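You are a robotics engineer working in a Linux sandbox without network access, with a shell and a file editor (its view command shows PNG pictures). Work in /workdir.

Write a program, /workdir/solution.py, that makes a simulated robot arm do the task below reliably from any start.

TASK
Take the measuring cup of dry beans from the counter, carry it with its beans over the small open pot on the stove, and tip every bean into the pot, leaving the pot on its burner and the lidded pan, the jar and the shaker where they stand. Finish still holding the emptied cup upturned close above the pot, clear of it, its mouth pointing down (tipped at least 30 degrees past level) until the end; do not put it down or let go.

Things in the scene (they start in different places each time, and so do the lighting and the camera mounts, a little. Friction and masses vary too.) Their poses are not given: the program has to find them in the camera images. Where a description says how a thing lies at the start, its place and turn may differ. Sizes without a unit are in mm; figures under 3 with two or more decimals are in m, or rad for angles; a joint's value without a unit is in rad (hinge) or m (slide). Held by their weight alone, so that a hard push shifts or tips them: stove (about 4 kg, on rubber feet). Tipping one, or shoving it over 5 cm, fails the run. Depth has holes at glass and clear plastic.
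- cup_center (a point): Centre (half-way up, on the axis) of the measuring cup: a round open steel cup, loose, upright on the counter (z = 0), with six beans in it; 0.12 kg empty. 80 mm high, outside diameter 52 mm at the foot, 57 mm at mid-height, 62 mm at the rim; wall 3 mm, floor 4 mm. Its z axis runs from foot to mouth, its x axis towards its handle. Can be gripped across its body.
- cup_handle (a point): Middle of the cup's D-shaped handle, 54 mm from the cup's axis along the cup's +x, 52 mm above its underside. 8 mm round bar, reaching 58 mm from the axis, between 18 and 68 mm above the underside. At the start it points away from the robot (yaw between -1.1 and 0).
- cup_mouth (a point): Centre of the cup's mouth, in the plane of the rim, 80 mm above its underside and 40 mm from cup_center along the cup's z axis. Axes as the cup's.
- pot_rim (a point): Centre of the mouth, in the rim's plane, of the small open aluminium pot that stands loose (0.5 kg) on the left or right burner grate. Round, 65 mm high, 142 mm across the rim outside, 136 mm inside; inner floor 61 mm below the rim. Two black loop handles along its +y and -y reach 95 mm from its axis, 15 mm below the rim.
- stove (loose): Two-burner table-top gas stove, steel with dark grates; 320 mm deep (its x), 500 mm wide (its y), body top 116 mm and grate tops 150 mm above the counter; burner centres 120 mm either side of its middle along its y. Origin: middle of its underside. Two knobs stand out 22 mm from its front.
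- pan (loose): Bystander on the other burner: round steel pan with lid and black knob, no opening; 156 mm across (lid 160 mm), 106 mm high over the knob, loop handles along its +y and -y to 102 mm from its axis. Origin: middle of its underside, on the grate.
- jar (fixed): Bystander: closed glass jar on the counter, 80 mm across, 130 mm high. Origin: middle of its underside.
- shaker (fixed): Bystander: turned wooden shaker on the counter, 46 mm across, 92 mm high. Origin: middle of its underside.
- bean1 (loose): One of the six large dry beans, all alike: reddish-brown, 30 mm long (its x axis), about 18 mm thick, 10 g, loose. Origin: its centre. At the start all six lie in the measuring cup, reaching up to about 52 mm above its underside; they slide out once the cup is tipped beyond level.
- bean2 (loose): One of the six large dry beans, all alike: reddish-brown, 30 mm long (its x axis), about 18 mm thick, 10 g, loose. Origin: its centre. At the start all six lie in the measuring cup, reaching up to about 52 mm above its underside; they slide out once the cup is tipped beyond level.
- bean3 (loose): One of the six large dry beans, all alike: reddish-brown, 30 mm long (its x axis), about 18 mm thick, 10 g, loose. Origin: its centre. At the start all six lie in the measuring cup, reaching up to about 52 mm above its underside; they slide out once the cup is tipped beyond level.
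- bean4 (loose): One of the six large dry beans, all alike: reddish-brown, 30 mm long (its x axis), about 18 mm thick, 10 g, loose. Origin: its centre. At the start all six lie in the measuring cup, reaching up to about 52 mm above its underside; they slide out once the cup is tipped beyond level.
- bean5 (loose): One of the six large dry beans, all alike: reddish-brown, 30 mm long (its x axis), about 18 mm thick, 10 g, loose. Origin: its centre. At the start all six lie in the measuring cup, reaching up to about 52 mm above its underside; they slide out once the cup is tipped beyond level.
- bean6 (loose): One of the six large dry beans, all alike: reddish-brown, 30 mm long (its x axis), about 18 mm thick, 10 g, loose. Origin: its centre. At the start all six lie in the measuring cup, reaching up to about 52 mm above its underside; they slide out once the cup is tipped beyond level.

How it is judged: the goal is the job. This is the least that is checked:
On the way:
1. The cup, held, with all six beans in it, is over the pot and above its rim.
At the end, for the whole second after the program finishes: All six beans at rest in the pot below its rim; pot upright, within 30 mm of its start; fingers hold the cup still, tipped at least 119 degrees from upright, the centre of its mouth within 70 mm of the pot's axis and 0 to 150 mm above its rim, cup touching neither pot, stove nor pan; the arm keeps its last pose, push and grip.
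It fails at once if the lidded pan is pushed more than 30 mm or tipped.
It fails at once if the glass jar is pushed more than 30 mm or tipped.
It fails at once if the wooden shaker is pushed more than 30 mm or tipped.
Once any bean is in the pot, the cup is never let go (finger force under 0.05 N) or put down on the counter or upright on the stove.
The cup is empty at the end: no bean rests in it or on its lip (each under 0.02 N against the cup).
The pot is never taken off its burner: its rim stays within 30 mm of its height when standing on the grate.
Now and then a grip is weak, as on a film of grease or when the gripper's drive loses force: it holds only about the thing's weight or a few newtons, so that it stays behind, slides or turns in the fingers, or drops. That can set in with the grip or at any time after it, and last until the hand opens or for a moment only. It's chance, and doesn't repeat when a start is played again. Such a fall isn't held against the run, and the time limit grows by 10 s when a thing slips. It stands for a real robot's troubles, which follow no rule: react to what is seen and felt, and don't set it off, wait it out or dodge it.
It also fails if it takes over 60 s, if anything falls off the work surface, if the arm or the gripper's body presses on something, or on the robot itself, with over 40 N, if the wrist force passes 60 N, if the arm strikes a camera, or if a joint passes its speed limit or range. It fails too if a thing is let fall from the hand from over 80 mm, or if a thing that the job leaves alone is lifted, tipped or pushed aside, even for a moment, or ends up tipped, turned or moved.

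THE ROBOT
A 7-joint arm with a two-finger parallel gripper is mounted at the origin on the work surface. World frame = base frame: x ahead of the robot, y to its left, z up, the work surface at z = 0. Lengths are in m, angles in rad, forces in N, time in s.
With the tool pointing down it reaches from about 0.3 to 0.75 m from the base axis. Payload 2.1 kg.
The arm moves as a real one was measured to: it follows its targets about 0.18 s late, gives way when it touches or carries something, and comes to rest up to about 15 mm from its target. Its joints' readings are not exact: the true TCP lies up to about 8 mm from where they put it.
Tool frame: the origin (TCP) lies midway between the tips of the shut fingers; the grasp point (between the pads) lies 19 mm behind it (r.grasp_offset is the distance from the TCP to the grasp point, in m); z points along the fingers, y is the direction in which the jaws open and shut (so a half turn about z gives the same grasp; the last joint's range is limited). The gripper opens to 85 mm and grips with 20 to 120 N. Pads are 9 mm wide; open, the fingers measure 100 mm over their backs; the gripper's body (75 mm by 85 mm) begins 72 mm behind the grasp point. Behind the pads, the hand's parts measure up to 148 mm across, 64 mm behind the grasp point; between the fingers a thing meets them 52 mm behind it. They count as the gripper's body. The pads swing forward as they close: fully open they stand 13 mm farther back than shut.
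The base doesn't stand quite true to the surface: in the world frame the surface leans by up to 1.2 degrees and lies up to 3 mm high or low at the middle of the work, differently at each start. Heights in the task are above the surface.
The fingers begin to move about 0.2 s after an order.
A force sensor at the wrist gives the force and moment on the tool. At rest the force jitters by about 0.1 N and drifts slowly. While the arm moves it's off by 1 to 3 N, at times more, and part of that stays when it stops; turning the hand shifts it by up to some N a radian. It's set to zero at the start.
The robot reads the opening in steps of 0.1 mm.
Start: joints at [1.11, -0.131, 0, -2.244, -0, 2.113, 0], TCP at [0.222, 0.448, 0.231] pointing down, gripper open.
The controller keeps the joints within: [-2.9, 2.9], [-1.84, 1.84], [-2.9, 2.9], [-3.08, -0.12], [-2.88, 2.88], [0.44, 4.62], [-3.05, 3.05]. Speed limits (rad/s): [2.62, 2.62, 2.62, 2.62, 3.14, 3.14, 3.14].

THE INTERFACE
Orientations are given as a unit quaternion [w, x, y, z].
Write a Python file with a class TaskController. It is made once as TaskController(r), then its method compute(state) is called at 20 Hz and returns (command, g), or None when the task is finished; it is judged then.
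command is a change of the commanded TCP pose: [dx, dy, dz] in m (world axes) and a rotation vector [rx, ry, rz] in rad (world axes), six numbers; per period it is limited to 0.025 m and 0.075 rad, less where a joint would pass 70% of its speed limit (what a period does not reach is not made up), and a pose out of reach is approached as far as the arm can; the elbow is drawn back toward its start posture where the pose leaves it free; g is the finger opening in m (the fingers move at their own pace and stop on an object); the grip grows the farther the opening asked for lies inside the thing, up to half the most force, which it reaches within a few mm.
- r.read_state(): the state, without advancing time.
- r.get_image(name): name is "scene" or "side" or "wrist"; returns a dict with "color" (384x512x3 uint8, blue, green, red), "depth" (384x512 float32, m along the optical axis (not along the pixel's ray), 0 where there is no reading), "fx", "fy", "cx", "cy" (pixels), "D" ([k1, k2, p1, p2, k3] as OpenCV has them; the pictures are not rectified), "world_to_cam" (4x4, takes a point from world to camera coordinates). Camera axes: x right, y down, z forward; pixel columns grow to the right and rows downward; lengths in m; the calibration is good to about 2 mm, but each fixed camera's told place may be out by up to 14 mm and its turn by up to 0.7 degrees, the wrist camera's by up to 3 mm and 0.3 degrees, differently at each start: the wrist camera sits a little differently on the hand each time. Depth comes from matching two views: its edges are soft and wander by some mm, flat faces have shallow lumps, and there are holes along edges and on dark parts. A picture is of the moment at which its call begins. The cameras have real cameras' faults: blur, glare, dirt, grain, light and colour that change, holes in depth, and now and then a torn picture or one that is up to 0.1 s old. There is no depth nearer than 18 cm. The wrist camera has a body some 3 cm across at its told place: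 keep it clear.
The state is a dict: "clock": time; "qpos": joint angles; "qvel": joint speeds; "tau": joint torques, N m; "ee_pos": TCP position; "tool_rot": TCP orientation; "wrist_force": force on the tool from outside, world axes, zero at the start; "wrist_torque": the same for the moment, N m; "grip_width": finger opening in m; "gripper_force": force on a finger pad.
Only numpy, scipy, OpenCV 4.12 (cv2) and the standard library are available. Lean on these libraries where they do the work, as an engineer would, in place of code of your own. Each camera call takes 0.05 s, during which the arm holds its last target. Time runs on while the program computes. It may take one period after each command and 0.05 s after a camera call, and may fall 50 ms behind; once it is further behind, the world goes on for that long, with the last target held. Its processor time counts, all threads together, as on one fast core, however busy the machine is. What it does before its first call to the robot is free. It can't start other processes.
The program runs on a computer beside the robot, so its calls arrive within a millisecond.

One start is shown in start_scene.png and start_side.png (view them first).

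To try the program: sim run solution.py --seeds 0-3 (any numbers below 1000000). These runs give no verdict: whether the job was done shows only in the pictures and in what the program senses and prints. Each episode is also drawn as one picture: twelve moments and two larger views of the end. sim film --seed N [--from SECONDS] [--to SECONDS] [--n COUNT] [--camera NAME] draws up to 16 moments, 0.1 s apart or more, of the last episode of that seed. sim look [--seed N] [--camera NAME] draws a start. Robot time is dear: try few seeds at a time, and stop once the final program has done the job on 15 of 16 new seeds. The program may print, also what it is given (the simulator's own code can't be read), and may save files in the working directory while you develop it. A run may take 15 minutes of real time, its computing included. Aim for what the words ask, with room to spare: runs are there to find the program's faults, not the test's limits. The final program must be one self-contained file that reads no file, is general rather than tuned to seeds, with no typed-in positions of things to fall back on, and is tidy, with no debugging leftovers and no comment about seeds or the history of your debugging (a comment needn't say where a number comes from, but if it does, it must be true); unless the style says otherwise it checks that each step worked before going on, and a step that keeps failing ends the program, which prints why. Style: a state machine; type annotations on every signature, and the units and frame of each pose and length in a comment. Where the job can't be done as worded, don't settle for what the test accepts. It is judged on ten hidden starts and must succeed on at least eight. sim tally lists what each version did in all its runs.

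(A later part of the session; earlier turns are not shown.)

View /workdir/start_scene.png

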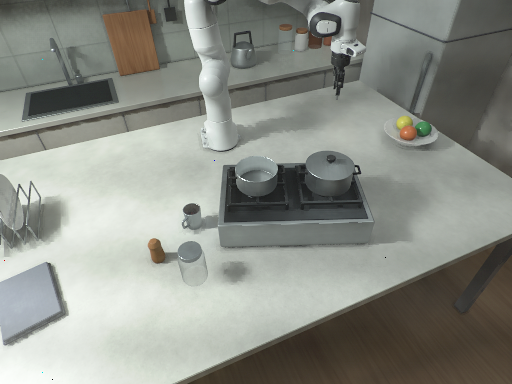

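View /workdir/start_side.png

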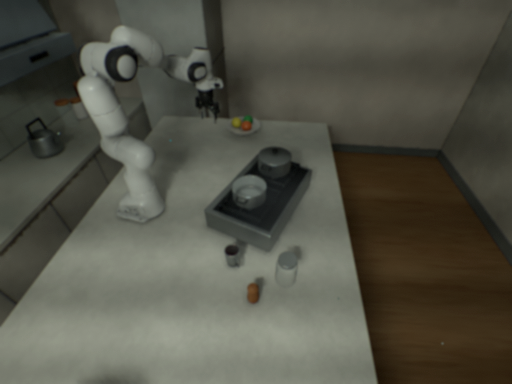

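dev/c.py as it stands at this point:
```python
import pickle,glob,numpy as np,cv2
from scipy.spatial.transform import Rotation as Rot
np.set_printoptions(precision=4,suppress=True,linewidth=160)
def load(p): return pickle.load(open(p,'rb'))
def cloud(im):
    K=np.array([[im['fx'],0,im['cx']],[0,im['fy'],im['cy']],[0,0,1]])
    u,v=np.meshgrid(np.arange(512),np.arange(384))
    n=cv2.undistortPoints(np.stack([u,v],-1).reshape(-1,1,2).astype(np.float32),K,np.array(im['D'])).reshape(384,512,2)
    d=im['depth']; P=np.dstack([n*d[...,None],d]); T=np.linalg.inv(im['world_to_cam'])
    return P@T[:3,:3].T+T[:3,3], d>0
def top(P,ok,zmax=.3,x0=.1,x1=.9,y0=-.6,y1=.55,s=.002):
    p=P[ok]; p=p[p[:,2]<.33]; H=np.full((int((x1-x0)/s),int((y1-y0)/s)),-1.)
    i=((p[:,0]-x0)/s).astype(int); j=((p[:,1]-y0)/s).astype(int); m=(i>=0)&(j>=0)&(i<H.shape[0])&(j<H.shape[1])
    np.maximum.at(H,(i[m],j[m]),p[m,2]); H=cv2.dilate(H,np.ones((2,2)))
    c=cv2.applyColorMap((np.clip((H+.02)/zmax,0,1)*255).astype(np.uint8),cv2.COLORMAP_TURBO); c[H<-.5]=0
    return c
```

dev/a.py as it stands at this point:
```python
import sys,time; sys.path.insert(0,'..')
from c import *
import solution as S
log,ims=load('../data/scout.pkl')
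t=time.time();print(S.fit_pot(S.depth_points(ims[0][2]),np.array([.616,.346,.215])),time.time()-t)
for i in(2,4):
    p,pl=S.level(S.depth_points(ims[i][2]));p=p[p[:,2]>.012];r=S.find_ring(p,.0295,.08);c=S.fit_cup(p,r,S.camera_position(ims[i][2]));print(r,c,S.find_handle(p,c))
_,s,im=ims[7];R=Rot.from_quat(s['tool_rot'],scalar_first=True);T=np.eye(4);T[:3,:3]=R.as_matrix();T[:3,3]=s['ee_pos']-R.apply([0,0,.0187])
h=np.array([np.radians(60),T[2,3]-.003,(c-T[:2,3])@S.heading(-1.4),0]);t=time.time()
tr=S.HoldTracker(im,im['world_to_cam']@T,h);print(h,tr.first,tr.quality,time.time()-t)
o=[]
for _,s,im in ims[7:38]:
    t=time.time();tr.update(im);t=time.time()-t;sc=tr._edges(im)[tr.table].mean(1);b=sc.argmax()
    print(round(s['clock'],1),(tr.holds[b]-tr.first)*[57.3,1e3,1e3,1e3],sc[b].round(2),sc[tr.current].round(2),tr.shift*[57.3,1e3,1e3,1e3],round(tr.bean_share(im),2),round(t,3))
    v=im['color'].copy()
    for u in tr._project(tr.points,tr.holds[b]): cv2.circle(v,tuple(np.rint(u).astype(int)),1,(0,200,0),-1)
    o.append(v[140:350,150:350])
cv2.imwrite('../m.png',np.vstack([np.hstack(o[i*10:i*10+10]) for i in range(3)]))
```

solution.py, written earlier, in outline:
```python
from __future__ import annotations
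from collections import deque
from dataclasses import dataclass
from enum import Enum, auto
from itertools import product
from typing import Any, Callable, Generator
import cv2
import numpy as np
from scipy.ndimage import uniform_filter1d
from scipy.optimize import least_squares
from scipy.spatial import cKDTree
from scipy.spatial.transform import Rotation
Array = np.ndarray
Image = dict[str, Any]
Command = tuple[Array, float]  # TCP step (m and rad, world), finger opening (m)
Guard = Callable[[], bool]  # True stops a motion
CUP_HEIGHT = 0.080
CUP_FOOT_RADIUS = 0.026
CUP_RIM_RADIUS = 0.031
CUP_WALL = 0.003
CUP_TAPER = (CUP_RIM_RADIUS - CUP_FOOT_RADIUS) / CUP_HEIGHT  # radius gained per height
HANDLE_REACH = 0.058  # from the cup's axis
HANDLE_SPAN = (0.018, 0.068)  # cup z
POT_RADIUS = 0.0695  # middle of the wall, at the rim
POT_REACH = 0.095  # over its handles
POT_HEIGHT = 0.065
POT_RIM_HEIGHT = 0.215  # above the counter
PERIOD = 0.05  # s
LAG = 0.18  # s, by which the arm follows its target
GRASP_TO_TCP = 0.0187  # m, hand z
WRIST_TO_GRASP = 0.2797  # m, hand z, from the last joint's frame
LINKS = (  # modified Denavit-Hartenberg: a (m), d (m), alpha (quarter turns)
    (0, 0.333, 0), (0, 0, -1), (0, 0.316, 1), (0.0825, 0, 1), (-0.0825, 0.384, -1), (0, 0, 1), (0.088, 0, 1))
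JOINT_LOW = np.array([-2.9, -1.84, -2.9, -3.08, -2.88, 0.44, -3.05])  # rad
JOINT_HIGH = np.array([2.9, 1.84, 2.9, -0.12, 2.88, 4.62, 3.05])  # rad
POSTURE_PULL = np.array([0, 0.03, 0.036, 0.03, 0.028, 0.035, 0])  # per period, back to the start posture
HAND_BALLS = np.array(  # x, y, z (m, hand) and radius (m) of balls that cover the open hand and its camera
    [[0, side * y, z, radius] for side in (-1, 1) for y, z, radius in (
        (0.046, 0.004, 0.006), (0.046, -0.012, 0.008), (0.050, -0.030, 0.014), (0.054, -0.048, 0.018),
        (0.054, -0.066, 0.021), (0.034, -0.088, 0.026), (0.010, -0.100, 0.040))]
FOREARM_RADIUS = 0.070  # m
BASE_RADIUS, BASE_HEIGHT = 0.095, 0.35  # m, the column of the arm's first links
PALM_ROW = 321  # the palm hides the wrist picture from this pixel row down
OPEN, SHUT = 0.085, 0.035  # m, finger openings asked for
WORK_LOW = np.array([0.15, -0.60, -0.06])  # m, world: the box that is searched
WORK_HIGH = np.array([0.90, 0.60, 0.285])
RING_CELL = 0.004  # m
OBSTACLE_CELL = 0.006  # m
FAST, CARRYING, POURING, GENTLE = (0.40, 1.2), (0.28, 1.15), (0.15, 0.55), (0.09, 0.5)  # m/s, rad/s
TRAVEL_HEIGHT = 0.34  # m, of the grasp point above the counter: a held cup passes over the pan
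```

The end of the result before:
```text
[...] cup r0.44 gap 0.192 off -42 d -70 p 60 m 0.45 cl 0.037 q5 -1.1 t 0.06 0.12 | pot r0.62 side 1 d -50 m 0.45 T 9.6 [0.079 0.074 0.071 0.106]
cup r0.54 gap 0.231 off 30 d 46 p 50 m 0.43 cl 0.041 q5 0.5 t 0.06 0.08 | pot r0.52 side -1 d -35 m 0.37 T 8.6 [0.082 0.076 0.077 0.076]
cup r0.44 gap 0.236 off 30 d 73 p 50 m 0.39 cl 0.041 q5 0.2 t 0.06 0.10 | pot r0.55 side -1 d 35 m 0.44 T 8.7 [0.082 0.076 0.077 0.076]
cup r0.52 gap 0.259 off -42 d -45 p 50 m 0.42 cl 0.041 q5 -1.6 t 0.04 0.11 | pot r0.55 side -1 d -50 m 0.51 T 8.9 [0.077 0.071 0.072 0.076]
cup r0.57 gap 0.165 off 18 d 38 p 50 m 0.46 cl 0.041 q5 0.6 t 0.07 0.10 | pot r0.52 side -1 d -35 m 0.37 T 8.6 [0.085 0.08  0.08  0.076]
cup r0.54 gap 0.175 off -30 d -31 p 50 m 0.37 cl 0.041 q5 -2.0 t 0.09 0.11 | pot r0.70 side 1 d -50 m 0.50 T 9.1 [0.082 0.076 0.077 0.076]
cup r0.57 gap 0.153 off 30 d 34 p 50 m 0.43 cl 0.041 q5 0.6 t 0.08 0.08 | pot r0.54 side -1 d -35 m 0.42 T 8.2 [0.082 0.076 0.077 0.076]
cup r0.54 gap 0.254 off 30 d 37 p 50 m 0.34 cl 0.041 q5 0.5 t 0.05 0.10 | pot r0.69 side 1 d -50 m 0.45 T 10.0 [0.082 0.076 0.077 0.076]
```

```bash
cd /workdir; cat > dev/tail.py <<'E'

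import pickle, time as _t
_Base = TaskController
class _Rec:
    def __init__(s,r,o): s.r=r; s.o=o
    def read_state(s): return s.r.read_state()
    def get_image(s,n):
        im=s.r.get_image(n); s.o.ims.append((n,getattr(s.o,'stepname',''),s.o.state,im)); return im
class TaskController(_Base):
    def __init__(s,r):
        s.ims=[];s.log=[];s.stepname='';s.info={}
        super().__init__(_Rec(r,s))
    def _run(s):
        step=Step.SURVEY;np.set_printoptions(precision=3,suppress=True,linewidth=200);line=''
        try:
          while step is not Step.DONE:
            s.stepname=step.name;old=step
            step=yield from getattr(s,f"_{step.name.lower()}")()
            st=s.state;x=''
            if old is Step.MEASURE_POT: x=f'{s.pot} {[v.pot for v in s.overviews]}'
            if old is Step.MEASURE_CUP: x=f'{s.cup} handle {s.handle:.2f} off {np.degrees(s.grasp[3]-s.handle):.0f} p {np.degrees(s.grasp[4]):.0f}'
            if old is Step.APPROACH: x=f"{s.cup} q {st['qpos']}"
            if old is Step.GRIP and s.tracker: x=f'{s.first_hold} {s.tracker.first} {s.tracker.quality:.2f}'
            if old.value>=Step.GRIP.value and s.tracker: x+=f" w {st['grip_width']*1e3:.1f} f {st['gripper_force']:.0f} sh {s.tracker.shift*[57.3,1e3,1e3,1e3]}"
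            if old is Step.TIP: x+=f" q {st['qpos']}"
            print(f"{st['clock']:.1f} {old.name} {x}")
        except Abort as e: print('ABORT',e); s.dump(); return
        s.stepname='POST'
        for n in('scene','side','wrist'): s.robot.get_image(n)
        if POST:
            up=at_height(s.pose,s.pose[2]+.05);g=np.r_[s.pot[:2]-.13*heading(s.pose[3]),.39,s.pose[3],1.25,s.pose[5]]
            yield from s._move(np.array([s.pose,up,g]),FAST); yield from s._wait(.2); s.robot.get_image('wrist')
        s.dump()
    def dump(s):
        pickle.dump((s.log,s.ims,s.pot),open(f'/workdir/data/run_{_t.time():.2f}.pkl','wb'))
    def compute(s,st):
        c=super().compute(st);s.log.append((s.stepname,st,s.pose,c));return c
POST=True
E
cat > dev/post.py <<'E'
from c import *
import sys
fs=sorted(glob.glob('../data/run_*'))[-int(sys.argv[1]):];rows=[]
for f in fs:
    log,ims,pot=load(f);print(f,pot,log[-1][1]['clock'])
    g=lambda st,k,n='wrist':([i[3] for i in ims if i[1]==st and i[0]==n] or [ims[-1][3]])[k]
    def crop(im):
        p=im['world_to_cam']@np.r_[pot,1];u=int(p[0]/p[2]*im['fx']+im['cx']);v=int(p[1]/p[2]*im['fy']+im['cy'])
        return cv2.getRectSubPix(im['color'],(100,100),(u,v))
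    t=[g('MEASURE_CUP',0)['color'][:320,96:416],g('GRIP',0)['color'][100:380,116:396],g('CHECK_POUR',-1)['color'][100:380,116:396],crop(g('POST',0,'scene')),crop(g('POST',0,'side')),g('POST',-1)['color'][:260,126:386]]
    rows.append(np.hstack([cv2.resize(x,(300,300),interpolation=cv2.INTER_CUBIC) for x in t]))
cv2.imwrite('../m.png',np.vstack(rows))
E
cat solution.py dev/tail.py > dev/d.py; sim run dev/d.py --seeds 2-4; cd dev; python3 post.py 3
```

View /workdir/m.png

```text
seed 2: ran (47.66 s, 0.46 s of it while the program computed)
  peaks (forces smoothed over 0.04 s; joint_speed as a share of its limit): {'wrist_N': 2.18, 'joint_speed': 0.62}
  printed:
    0.1 SURVEY 
    3.6 MEASURE_POT [0.625 0.334 0.22 ] [array([0.612, 0.354]), array([0.628, 0.354])]
    7.1 MEASURE_CUP [ 0.565 -0.355 -0.007] handle 0.37 off -18 p 50
    13.1 s: did not reach the grasp; going to RELEASE
    13.1 APPROACH [ 0.571 -0.343 -0.006] q [-0.661  0.535  0.091 -2.028  1.604  2.79  -2.145]
    15.4 RELEASE 
    15.4 SURVEY 
    18.2 MEASURE_CUP [ 0.565 -0.355 -0.008] handle 0.37 off -18 p 50
    24.2 s: did not reach the grasp; going to RELEASE
    24.2 APPROACH [ 0.571 -0.343 -0.006] q [-0.718  0.538  0.155 -2.027  1.583  2.817 -2.146]
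    26.5 RELEASE 
    26.5 SURVEY 
    29.3 MEASURE_CUP [ 0.565 -0.355 -0.008] handle 0.37 off -18 p 50
    35.3 s: did not reach the grasp; going to RELEASE
    35.3 APPROACH [ 0.571 -0.343 -0.006] q [-0.719  0.538  0.156 -2.027  1.582  2.818 -2.146]
    37.6 RELEASE 
    37.6 SURVEY 
    40.4 MEASURE_CUP [ 0.565 -0.356 -0.008] handle 0.37 off -18 p 50
    ABORT did not reach the grasp, 4 times
seed 3: ran (45.61 s, 0.41 s of it while the program computed)
  peaks (forces smoothed over 0.04 s; joint_speed as a share of its limit): {'wrist_N': 2.13, 'joint_speed': 0.61}
  printed:
    0.1 SURVEY 
    2.6 MEASURE_POT [0.608 0.272 0.22 ] [array([0.604, 0.282]), array([0.616, 0.286])]
    5.2 MEASURE_CUP [ 0.425 -0.199 -0.003] handle -0.89 off -30 p 50
    11.8 s: did not reach the grasp; going to RELEASE
    11.8 APPROACH [ 0.432 -0.19  -0.003] q [-0.307  0.205  0.104 -2.531 -1.447  2.468  2.509]
    14.1 RELEASE 
    14.1 SURVEY 
    16.1 MEASURE_CUP [ 0.425 -0.199 -0.003] handle -0.89 off -30 p 50
    22.6 s: did not reach the grasp; going to RELEASE
    22.6 APPROACH [ 0.432 -0.19  -0.003] q [-0.288  0.205  0.085 -2.531 -1.443  2.471  2.508]
    24.9 RELEASE 
    24.9 SURVEY 
    26.9 MEASURE_CUP [ 0.424 -0.199 -0.003] handle -0.89 off -30 p 50
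    33.5 s: did not reach the grasp; going to RELEASE
    33.5 APPROACH [ 0.432 -0.19  -0.003] q [-0.287  0.205  0.084 -2.531 -1.443  2.472  2.508]
    35.8 RELEASE 
    35.8 SURVEY 
    37.8 MEASURE_CUP [ 0.424 -0.199 -0.003] handle -0.89 off -30 p 50
    ABORT did not reach the grasp, 4 times
seed 4: stopped at 27.12 s: the program stopped with an error, or used up its computing time (27.12 s, 0.17 s of it while the program computed)
  peaks (forces smoothed over 0.04 s; joint_speed as a share of its limit): {'wrist_N': 5.94, 'joint_speed': 0.69}
  printed:
    Traceback (most recent call last):
      File "/workdir/dev/d.py", line 977, in compute
        c=super().compute(st);s.log.append((s.stepname,st,s.pose,c));return c
      File "/workdir/dev/d.py", line 605, in compute
        return next(self.program, None)
      File "/workdir/dev/d.py", line 973, in _run
        s.dump()
        ~~~~~~^^
      File "/workdir/dev/d.py", line 975, in dump
        pickle.dump((s.log,s.ims,s.pot),open(f'/workdir/data/run_{_t.time():.2f}.pkl','wb'))
        ~~~~~~~~~~~^^^^^^^^^^^^^^^^^^^^^^^^^^^^^^^^^^^^^^^^^^^^^^^^^^^^^^^^^^^^^^^^^^^^^^^^^
    OSError: [Errno 27] File too large
    0.1 SURVEY 
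    2.6 MEASURE_POT [0.586 0.281 0.216] [array([0.572, 0.29 ]), array([0.572, 0.29 ])]
    5.0 MEASURE_CUP [ 0.506 -0.186  0.002] handle -0.10 off 30 p 50
    11.2 APPROACH [ 0.511 -0.177  0.001] q [ 1.451 -0.76  -1.966 -2.555  0.466  3.242 -1.648]
    11.9 GRIP [ 0.864  0.051 -0.003  0.   ] [ 0.829  0.051  0.003 -0.001] 0.56 w 56.2 f 65 sh [0. 0. 0. 0.]
    12.9 LIFT  w 56.2 f 65 sh [0. 0. 0. 0.]
    16.6 CARRY  w 56.2 f 65 sh [0. 0. 0. 0.]
    20.4 ROLL  w 56.2 f 65 sh [0. 0. 0. 0.]
    23.4 TIP  w 55.8 f 63 sh [0. 2. 6. 0.] q [ 0.656  0.223  0.052 -2.314 -2.205  1.896 -0.479]
    24.7 TIP  w 55.8 f 63 sh [0. 2. 6. 0.] q [ 0.743  0.223 -0.032 -2.317 -2.206  1.901 -0.473]
    done: cup tipped 134 degrees, its mouth 53 mm above the rim and 13 mm off the pot's axis, no bean seen in it
    25.0 CHECK_POUR  w 55.8 f 63 sh [0. 2. 6. 0.]
seed 2 drawn, picture: /workdir/pics/film_16_2.png
seed 3 drawn, picture: /workdir/pics/film_16_3.png
seed 4 drawn, picture: /workdir/pics/film_16_4.png
3 run
../data/run_1799220361.19.pkl [0.6077 0.2723 0.22  ] 44.2583
../data/run_1799220363.17.pkl [0.625  0.3339 0.2198] 46.3083
Traceback (most recent call last):
  File "/workdir/dev/post.py", line 5, in <module>
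    log,ims,pot=load(f);print(f,pot,log[-1][1]['clock'])
                ~~~~^^^
  File "/workdir/dev/c.py", line 4, in load
    def load(p): return pickle.load(open(p,'rb'))
                        ~~~~~~~~~~~^^^^^^^^^^^^^^
_pickle.UnpicklingError: pickle data was truncated
```

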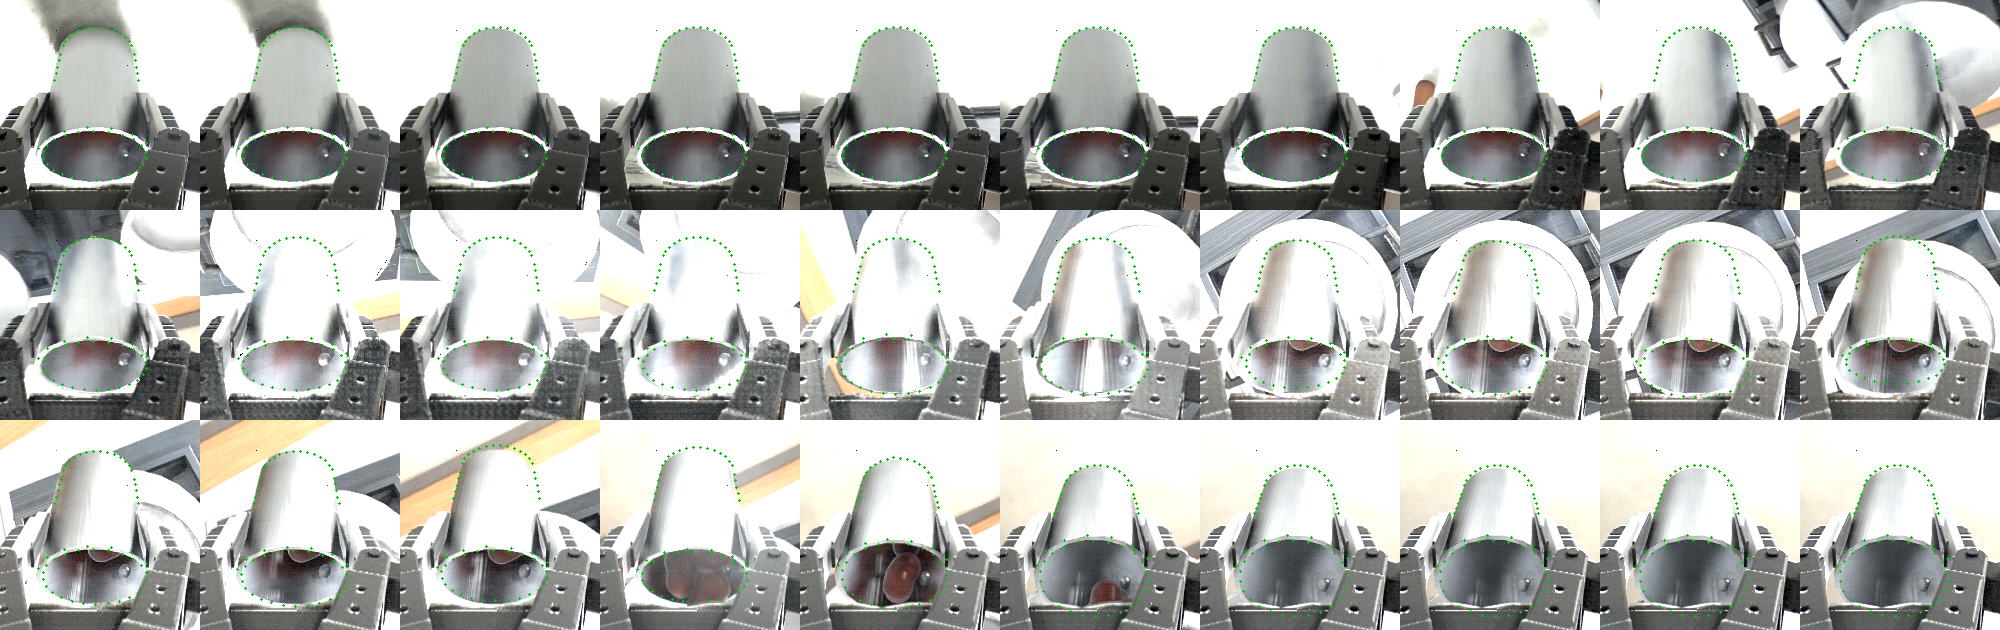

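```bash
cd /workdir/dev; ls -la ../data/run*; rm $(ls ../data/run_* | tail -1); cat > a.py <<'E'
import sys; sys.path.insert(0,'..')
from c import *
import solution as S
o=[]
for f in sorted(glob.glob('../data/run_*')):
  log,ims,pot=load(f)
  for n,s,p,c in log[::2]:
    if 8.5<s['clock']<12.5 and not o:
        R=Rot.from_quat(s['tool_rot'],scalar_first=True);print(round(s['clock'],2),n,p[:3],((s['ee_pos']-R.apply([0,0,.0187])-p[:3])*1e3).round(1),(R*S.orientation(p).inv()).as_rotvec().round(3),s['qpos'].round(2),s['wrist_force'].round(1))
  o.append(np.hstack([[i[3]['color'] for i in ims if i[1]==k][0] for k in('MEASURE_POT','MEASURE_CUP','APPROACH')]))
cv2.imwrite('../m.png',np.vstack(o))
E
python3 a.py
```

View /workdir/m.png

```text
-rw-r--r-- 1 agent agent 47380889 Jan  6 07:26 ../data/run_1799220361.19.pkl
-rw-r--r-- 1 agent agent 47404130 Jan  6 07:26 ../data/run_1799220363.17.pkl
-rw-r--r-- 1 agent agent 67108864 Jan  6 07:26 ../data/run_1799220367.61.pkl
8.52 APPROACH [ 0.4162 -0.145   0.1117] [ 6.3 -2.9  1.5] [-0.014 -0.003  0.007] [-0.62 -0.05  0.55 -2.64 -1.17  2.41  2.32] [-0.  -0.7 -0.2]
8.62 APPROACH [ 0.4162 -0.145   0.1117] [ 4.2 -2.5  1.5] [-0.014 -0.     0.006] [-0.6  -0.05  0.53 -2.65 -1.16  2.41  2.32] [-0.6 -0.5 -0.4]
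8.82 APPROACH [ 0.4171 -0.1438  0.1117] [ 0.5 -2.8  1.4] [-0.011  0.001  0.005] [-0.57 -0.06  0.51 -2.66 -1.16  2.41  2.31] [-0.3 -0.7 -0.4]
8.92 APPROACH [ 0.4187 -0.1425  0.1111] [-1.6 -3.7  2.1] [-0.01   0.001  0.004] [-0.56 -0.06  0.5  -2.66 -1.15  2.41  2.31] [-0.6 -0.8 -0.2]
9.02 APPROACH [ 0.4206 -0.1425  0.1089] [-3.4 -2.7  4.1] [-0.008  0.001  0.004] [-0.55 -0.06  0.49 -2.66 -1.15  2.41  2.31] [-0.2 -0.9 -0.2]
9.12 APPROACH [ 0.4226 -0.1438  0.1052] [-5.  -0.1  7.8] [-0.007  0.     0.006] [-0.54 -0.06  0.47 -2.66 -1.15  2.41  2.31] [-0.1 -0.8 -0.4]
9.22 APPROACH [ 0.4246 -0.1467  0.1   ] [-6.7  3.5 13.2] [-0.007 -0.     0.007] [-0.52 -0.06  0.46 -2.66 -1.15  2.41  2.31] [-0.8 -0.6 -0.2]
9.32 APPROACH [ 0.4256 -0.152   0.0933] [-8.   8.5 19.6] [-0.005  0.     0.006] [-0.51 -0.06  0.45 -2.66 -1.15  2.41  2.31] [-0.6 -0.8  0.1]
9.42 APPROACH [ 0.4265 -0.1578  0.0864] [-10.4  12.4  23.9] [-0.004  0.006  0.004] [-0.5  -0.05  0.43 -2.66 -1.16  2.41  2.31] [-0.7 -0.2  0.5]
9.52 APPROACH [ 0.4274 -0.1635  0.0795] [-12.9  13.9  25.5] [-0.003  0.013  0.008] [-0.5  -0.04  0.41 -2.66 -1.18  2.41  2.32] [-0.5 -0.7  0.5]
9.62 APPROACH [ 0.4283 -0.1692  0.0726] [-14.1  13.6  25. ] [-0.003  0.016  0.01 ] [-0.49 -0.01  0.39 -2.65 -1.22  2.42  2.34] [-0.8 -0.9  0.5]
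9.72 APPROACH [ 0.4292 -0.1749  0.0657] [-13.6  12.8  23. ] [-0.001  0.017  0.01 ] [-0.49  0.02  0.36 -2.64 -1.26  2.43  2.37] [-0.4 -1.   0.1]
9.82 APPROACH [ 0.4301 -0.1804  0.0591] [-12.   12.   20.1] [0.001 0.016 0.008] [-0.48  0.06  0.34 -2.62 -1.31  2.43  2.39] [-0.1 -0.7  0.1]
9.92 APPROACH [ 0.4308 -0.1848  0.0538] [-9.7 10.2 15.8] [0.003 0.015 0.006] [-0.48  0.1   0.31 -2.6  -1.35  2.44  2.42] [-0.4 -0.7  0.1]
10.02 APPROACH [ 0.4313 -0.1879  0.0501] [-7.2  7.7 10.3] [0.005 0.013 0.003] [-0.47  0.14  0.29 -2.58 -1.38  2.44  2.45] [-0.4 -0.3 -0.7]
10.12 APPROACH [ 0.4316 -0.1897  0.0479] [-4.8  4.8  4.4] [0.006 0.012 0.   ] [-0.46  0.17  0.27 -2.56 -1.41  2.44  2.47] [-0.7 -0.8 -0.4]
10.22 APPROACH [ 0.4317 -0.1902  0.0472] [-2.7  1.8 -1.1] [ 0.007  0.011 -0.002] [-0.45  0.2   0.25 -2.55 -1.43  2.45  2.49] [-0.4 -1.2 -0.6]
10.32 APPROACH [ 0.4317 -0.1902  0.0472] [-0.8 -0.3 -5.1] [ 0.007  0.009 -0.004] [-0.44  0.21  0.23 -2.54 -1.44  2.45  2.5 ] [-0.6 -1.3 -0.6]
10.42 APPROACH [ 0.4317 -0.1902  0.0472] [ 0.6 -1.1 -6.8] [ 0.007  0.008 -0.004] [-0.43  0.22  0.22 -2.53 -1.45  2.45  2.5 ] [-0.9 -1.  -0.6]
10.52 APPROACH [ 0.4317 -0.1902  0.0472] [ 1.8 -0.9 -6.7] [ 0.006  0.005 -0.004] [-0.41  0.22  0.21 -2.53 -1.45  2.45  2.51] [-0.7 -0.9 -0. ]
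10.62 APPROACH [ 0.4317 -0.1902  0.0472] [ 2.7 -0.4 -6.4] [ 0.004  0.004 -0.003] [-0.4   0.22  0.2  -2.53 -1.45  2.45  2.51] [-0.7 -1.  -0.3]
10.72 APPROACH [ 0.4317 -0.1902  0.0472] [ 3.   0.1 -6.4] [ 0.003  0.003 -0.001] [-0.39  0.22  0.19 -2.53 -1.45  2.45  2.51] [-0.3 -1.  -0.5]
10.82 APPROACH [ 0.4317 -0.1902  0.0472] [ 3.2  0.2 -6.5] [ 0.003  0.003 -0.   ] [-0.38  0.22  0.18 -2.53 -1.45  2.46  2.51] [-0.2 -0.8 -0. ]
10.92 APPROACH [ 0.4317 -0.1902  0.0472] [ 3.2  0.1 -6.6] [0.002 0.003 0.   ] [-0.37  0.22  0.17 -2.53 -1.45  2.46  2.51] [-0.6 -1.  -0.1]
11.02 APPROACH [ 0.4317 -0.1902  0.0472] [ 3.2 -0.1 -6.6] [0.002 0.003 0.001] [-0.36  0.22  0.16 -2.53 -1.45  2.46  2.51] [-0.4 -0.8 -0.1]
11.12 APPROACH [ 0.4317 -0.1902  0.0472] [ 3.4 -0.4 -6.2] [0.001 0.003 0.001] [-0.35  0.22  0.15 -2.53 -1.45  2.46  2.51] [-0.1 -0.7 -0.3]
11.22 APPROACH [ 0.4317 -0.1902  0.0472] [ 4.  -0.8 -5.3] [0.    0.001 0.001] [-0.35  0.22  0.14 -2.53 -1.45  2.46  2.51] [-0.5 -0.9 -0.2]
11.32 APPROACH [ 0.4317 -0.1902  0.0472] [ 4.8 -1.2 -4. ] [-0.001 -0.002  0.002] [-0.34  0.21  0.13 -2.53 -1.45  2.46  2.51] [-0.9 -1.  -0.6]
11.42 APPROACH [ 0.4317 -0.1902  0.0472] [ 5.6 -1.5 -2.6] [-0.003 -0.004  0.003] [-0.33  0.21  0.13 -2.53 -1.45  2.46  2.51] [-0.4 -0.9 -0.2]
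11.52 APPROACH [ 0.4317 -0.1902  0.0472] [ 6.3 -1.7 -1.4] [-0.004 -0.007  0.003] [-0.32  0.21  0.12 -2.53 -1.45  2.47  2.51] [-0.4 -0.6 -0.5]
11.62 APPROACH [ 0.4317 -0.1902  0.0472] [ 6.9 -1.9 -0.6] [-0.005 -0.008  0.004] [-0.32  0.21  0.11 -2.53 -1.45  2.47  2.51] [-0.5 -0.8  0. ]
11.72 APPROACH [ 0.4317 -0.1902  0.0472] [ 7.2 -2.1 -0.1] [-0.006 -0.009  0.004] [-0.31  0.21  0.11 -2.53 -1.45  2.47  2.51] [-0.6 -0.5 -0.3]
11.82 RELEASE [ 0.4317 -0.1902  0.0472] [ 7.1 -2.1  0.1] [-0.006 -0.009  0.005] [-0.3   0.2   0.1  -2.53 -1.45  2.47  2.51] [-0.6 -0.9 -0.6]
11.92 RELEASE [ 0.4317 -0.1902  0.0472] [ 6.5 -2.   0.1] [-0.006 -0.009  0.005] [-0.3   0.2   0.1  -2.53 -1.45  2.47  2.51] [-0.2 -0.6 -0.3]
12.02 RELEASE [ 0.4317 -0.1902  0.0472] [ 6.1 -2.   0.1] [-0.006 -0.009  0.006] [-0.29  0.2   0.09 -2.53 -1.45  2.47  2.51] [-0.5 -0.7 -0.3]
12.12 RELEASE [ 0.4317 -0.1902  0.0472] [ 6.  -2.   0.2] [-0.007 -0.009  0.006] [-0.29  0.2   0.08 -2.53 -1.45  2.47  2.51] [-0.4 -0.5 -0.2]
12.22 RELEASE [ 0.4317 -0.1902  0.0472] [ 6.  -2.   0.2] [-0.007 -0.009  0.007] [-0.28  0.2   0.08 -2.53 -1.45  2.47  2.51] [-0.6 -0.8 -0.4]
12.32 RELEASE [ 0.4315 -0.1893  0.0484] [ 6.2 -3.1 -0.9] [-0.007 -0.009  0.007] [-0.28  0.2   0.07 -2.53 -1.45  2.47  2.51] [-0.3 -0.7 -0.4]
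12.42 RELEASE [ 0.4307 -0.1843  0.0543] [ 7.  -8.  -6.8] [-0.007 -0.009  0.007] [-0.27  0.2   0.07 -2.54 -1.45  2.47  2.51] [-0.2 -0.8 -0.3]
```

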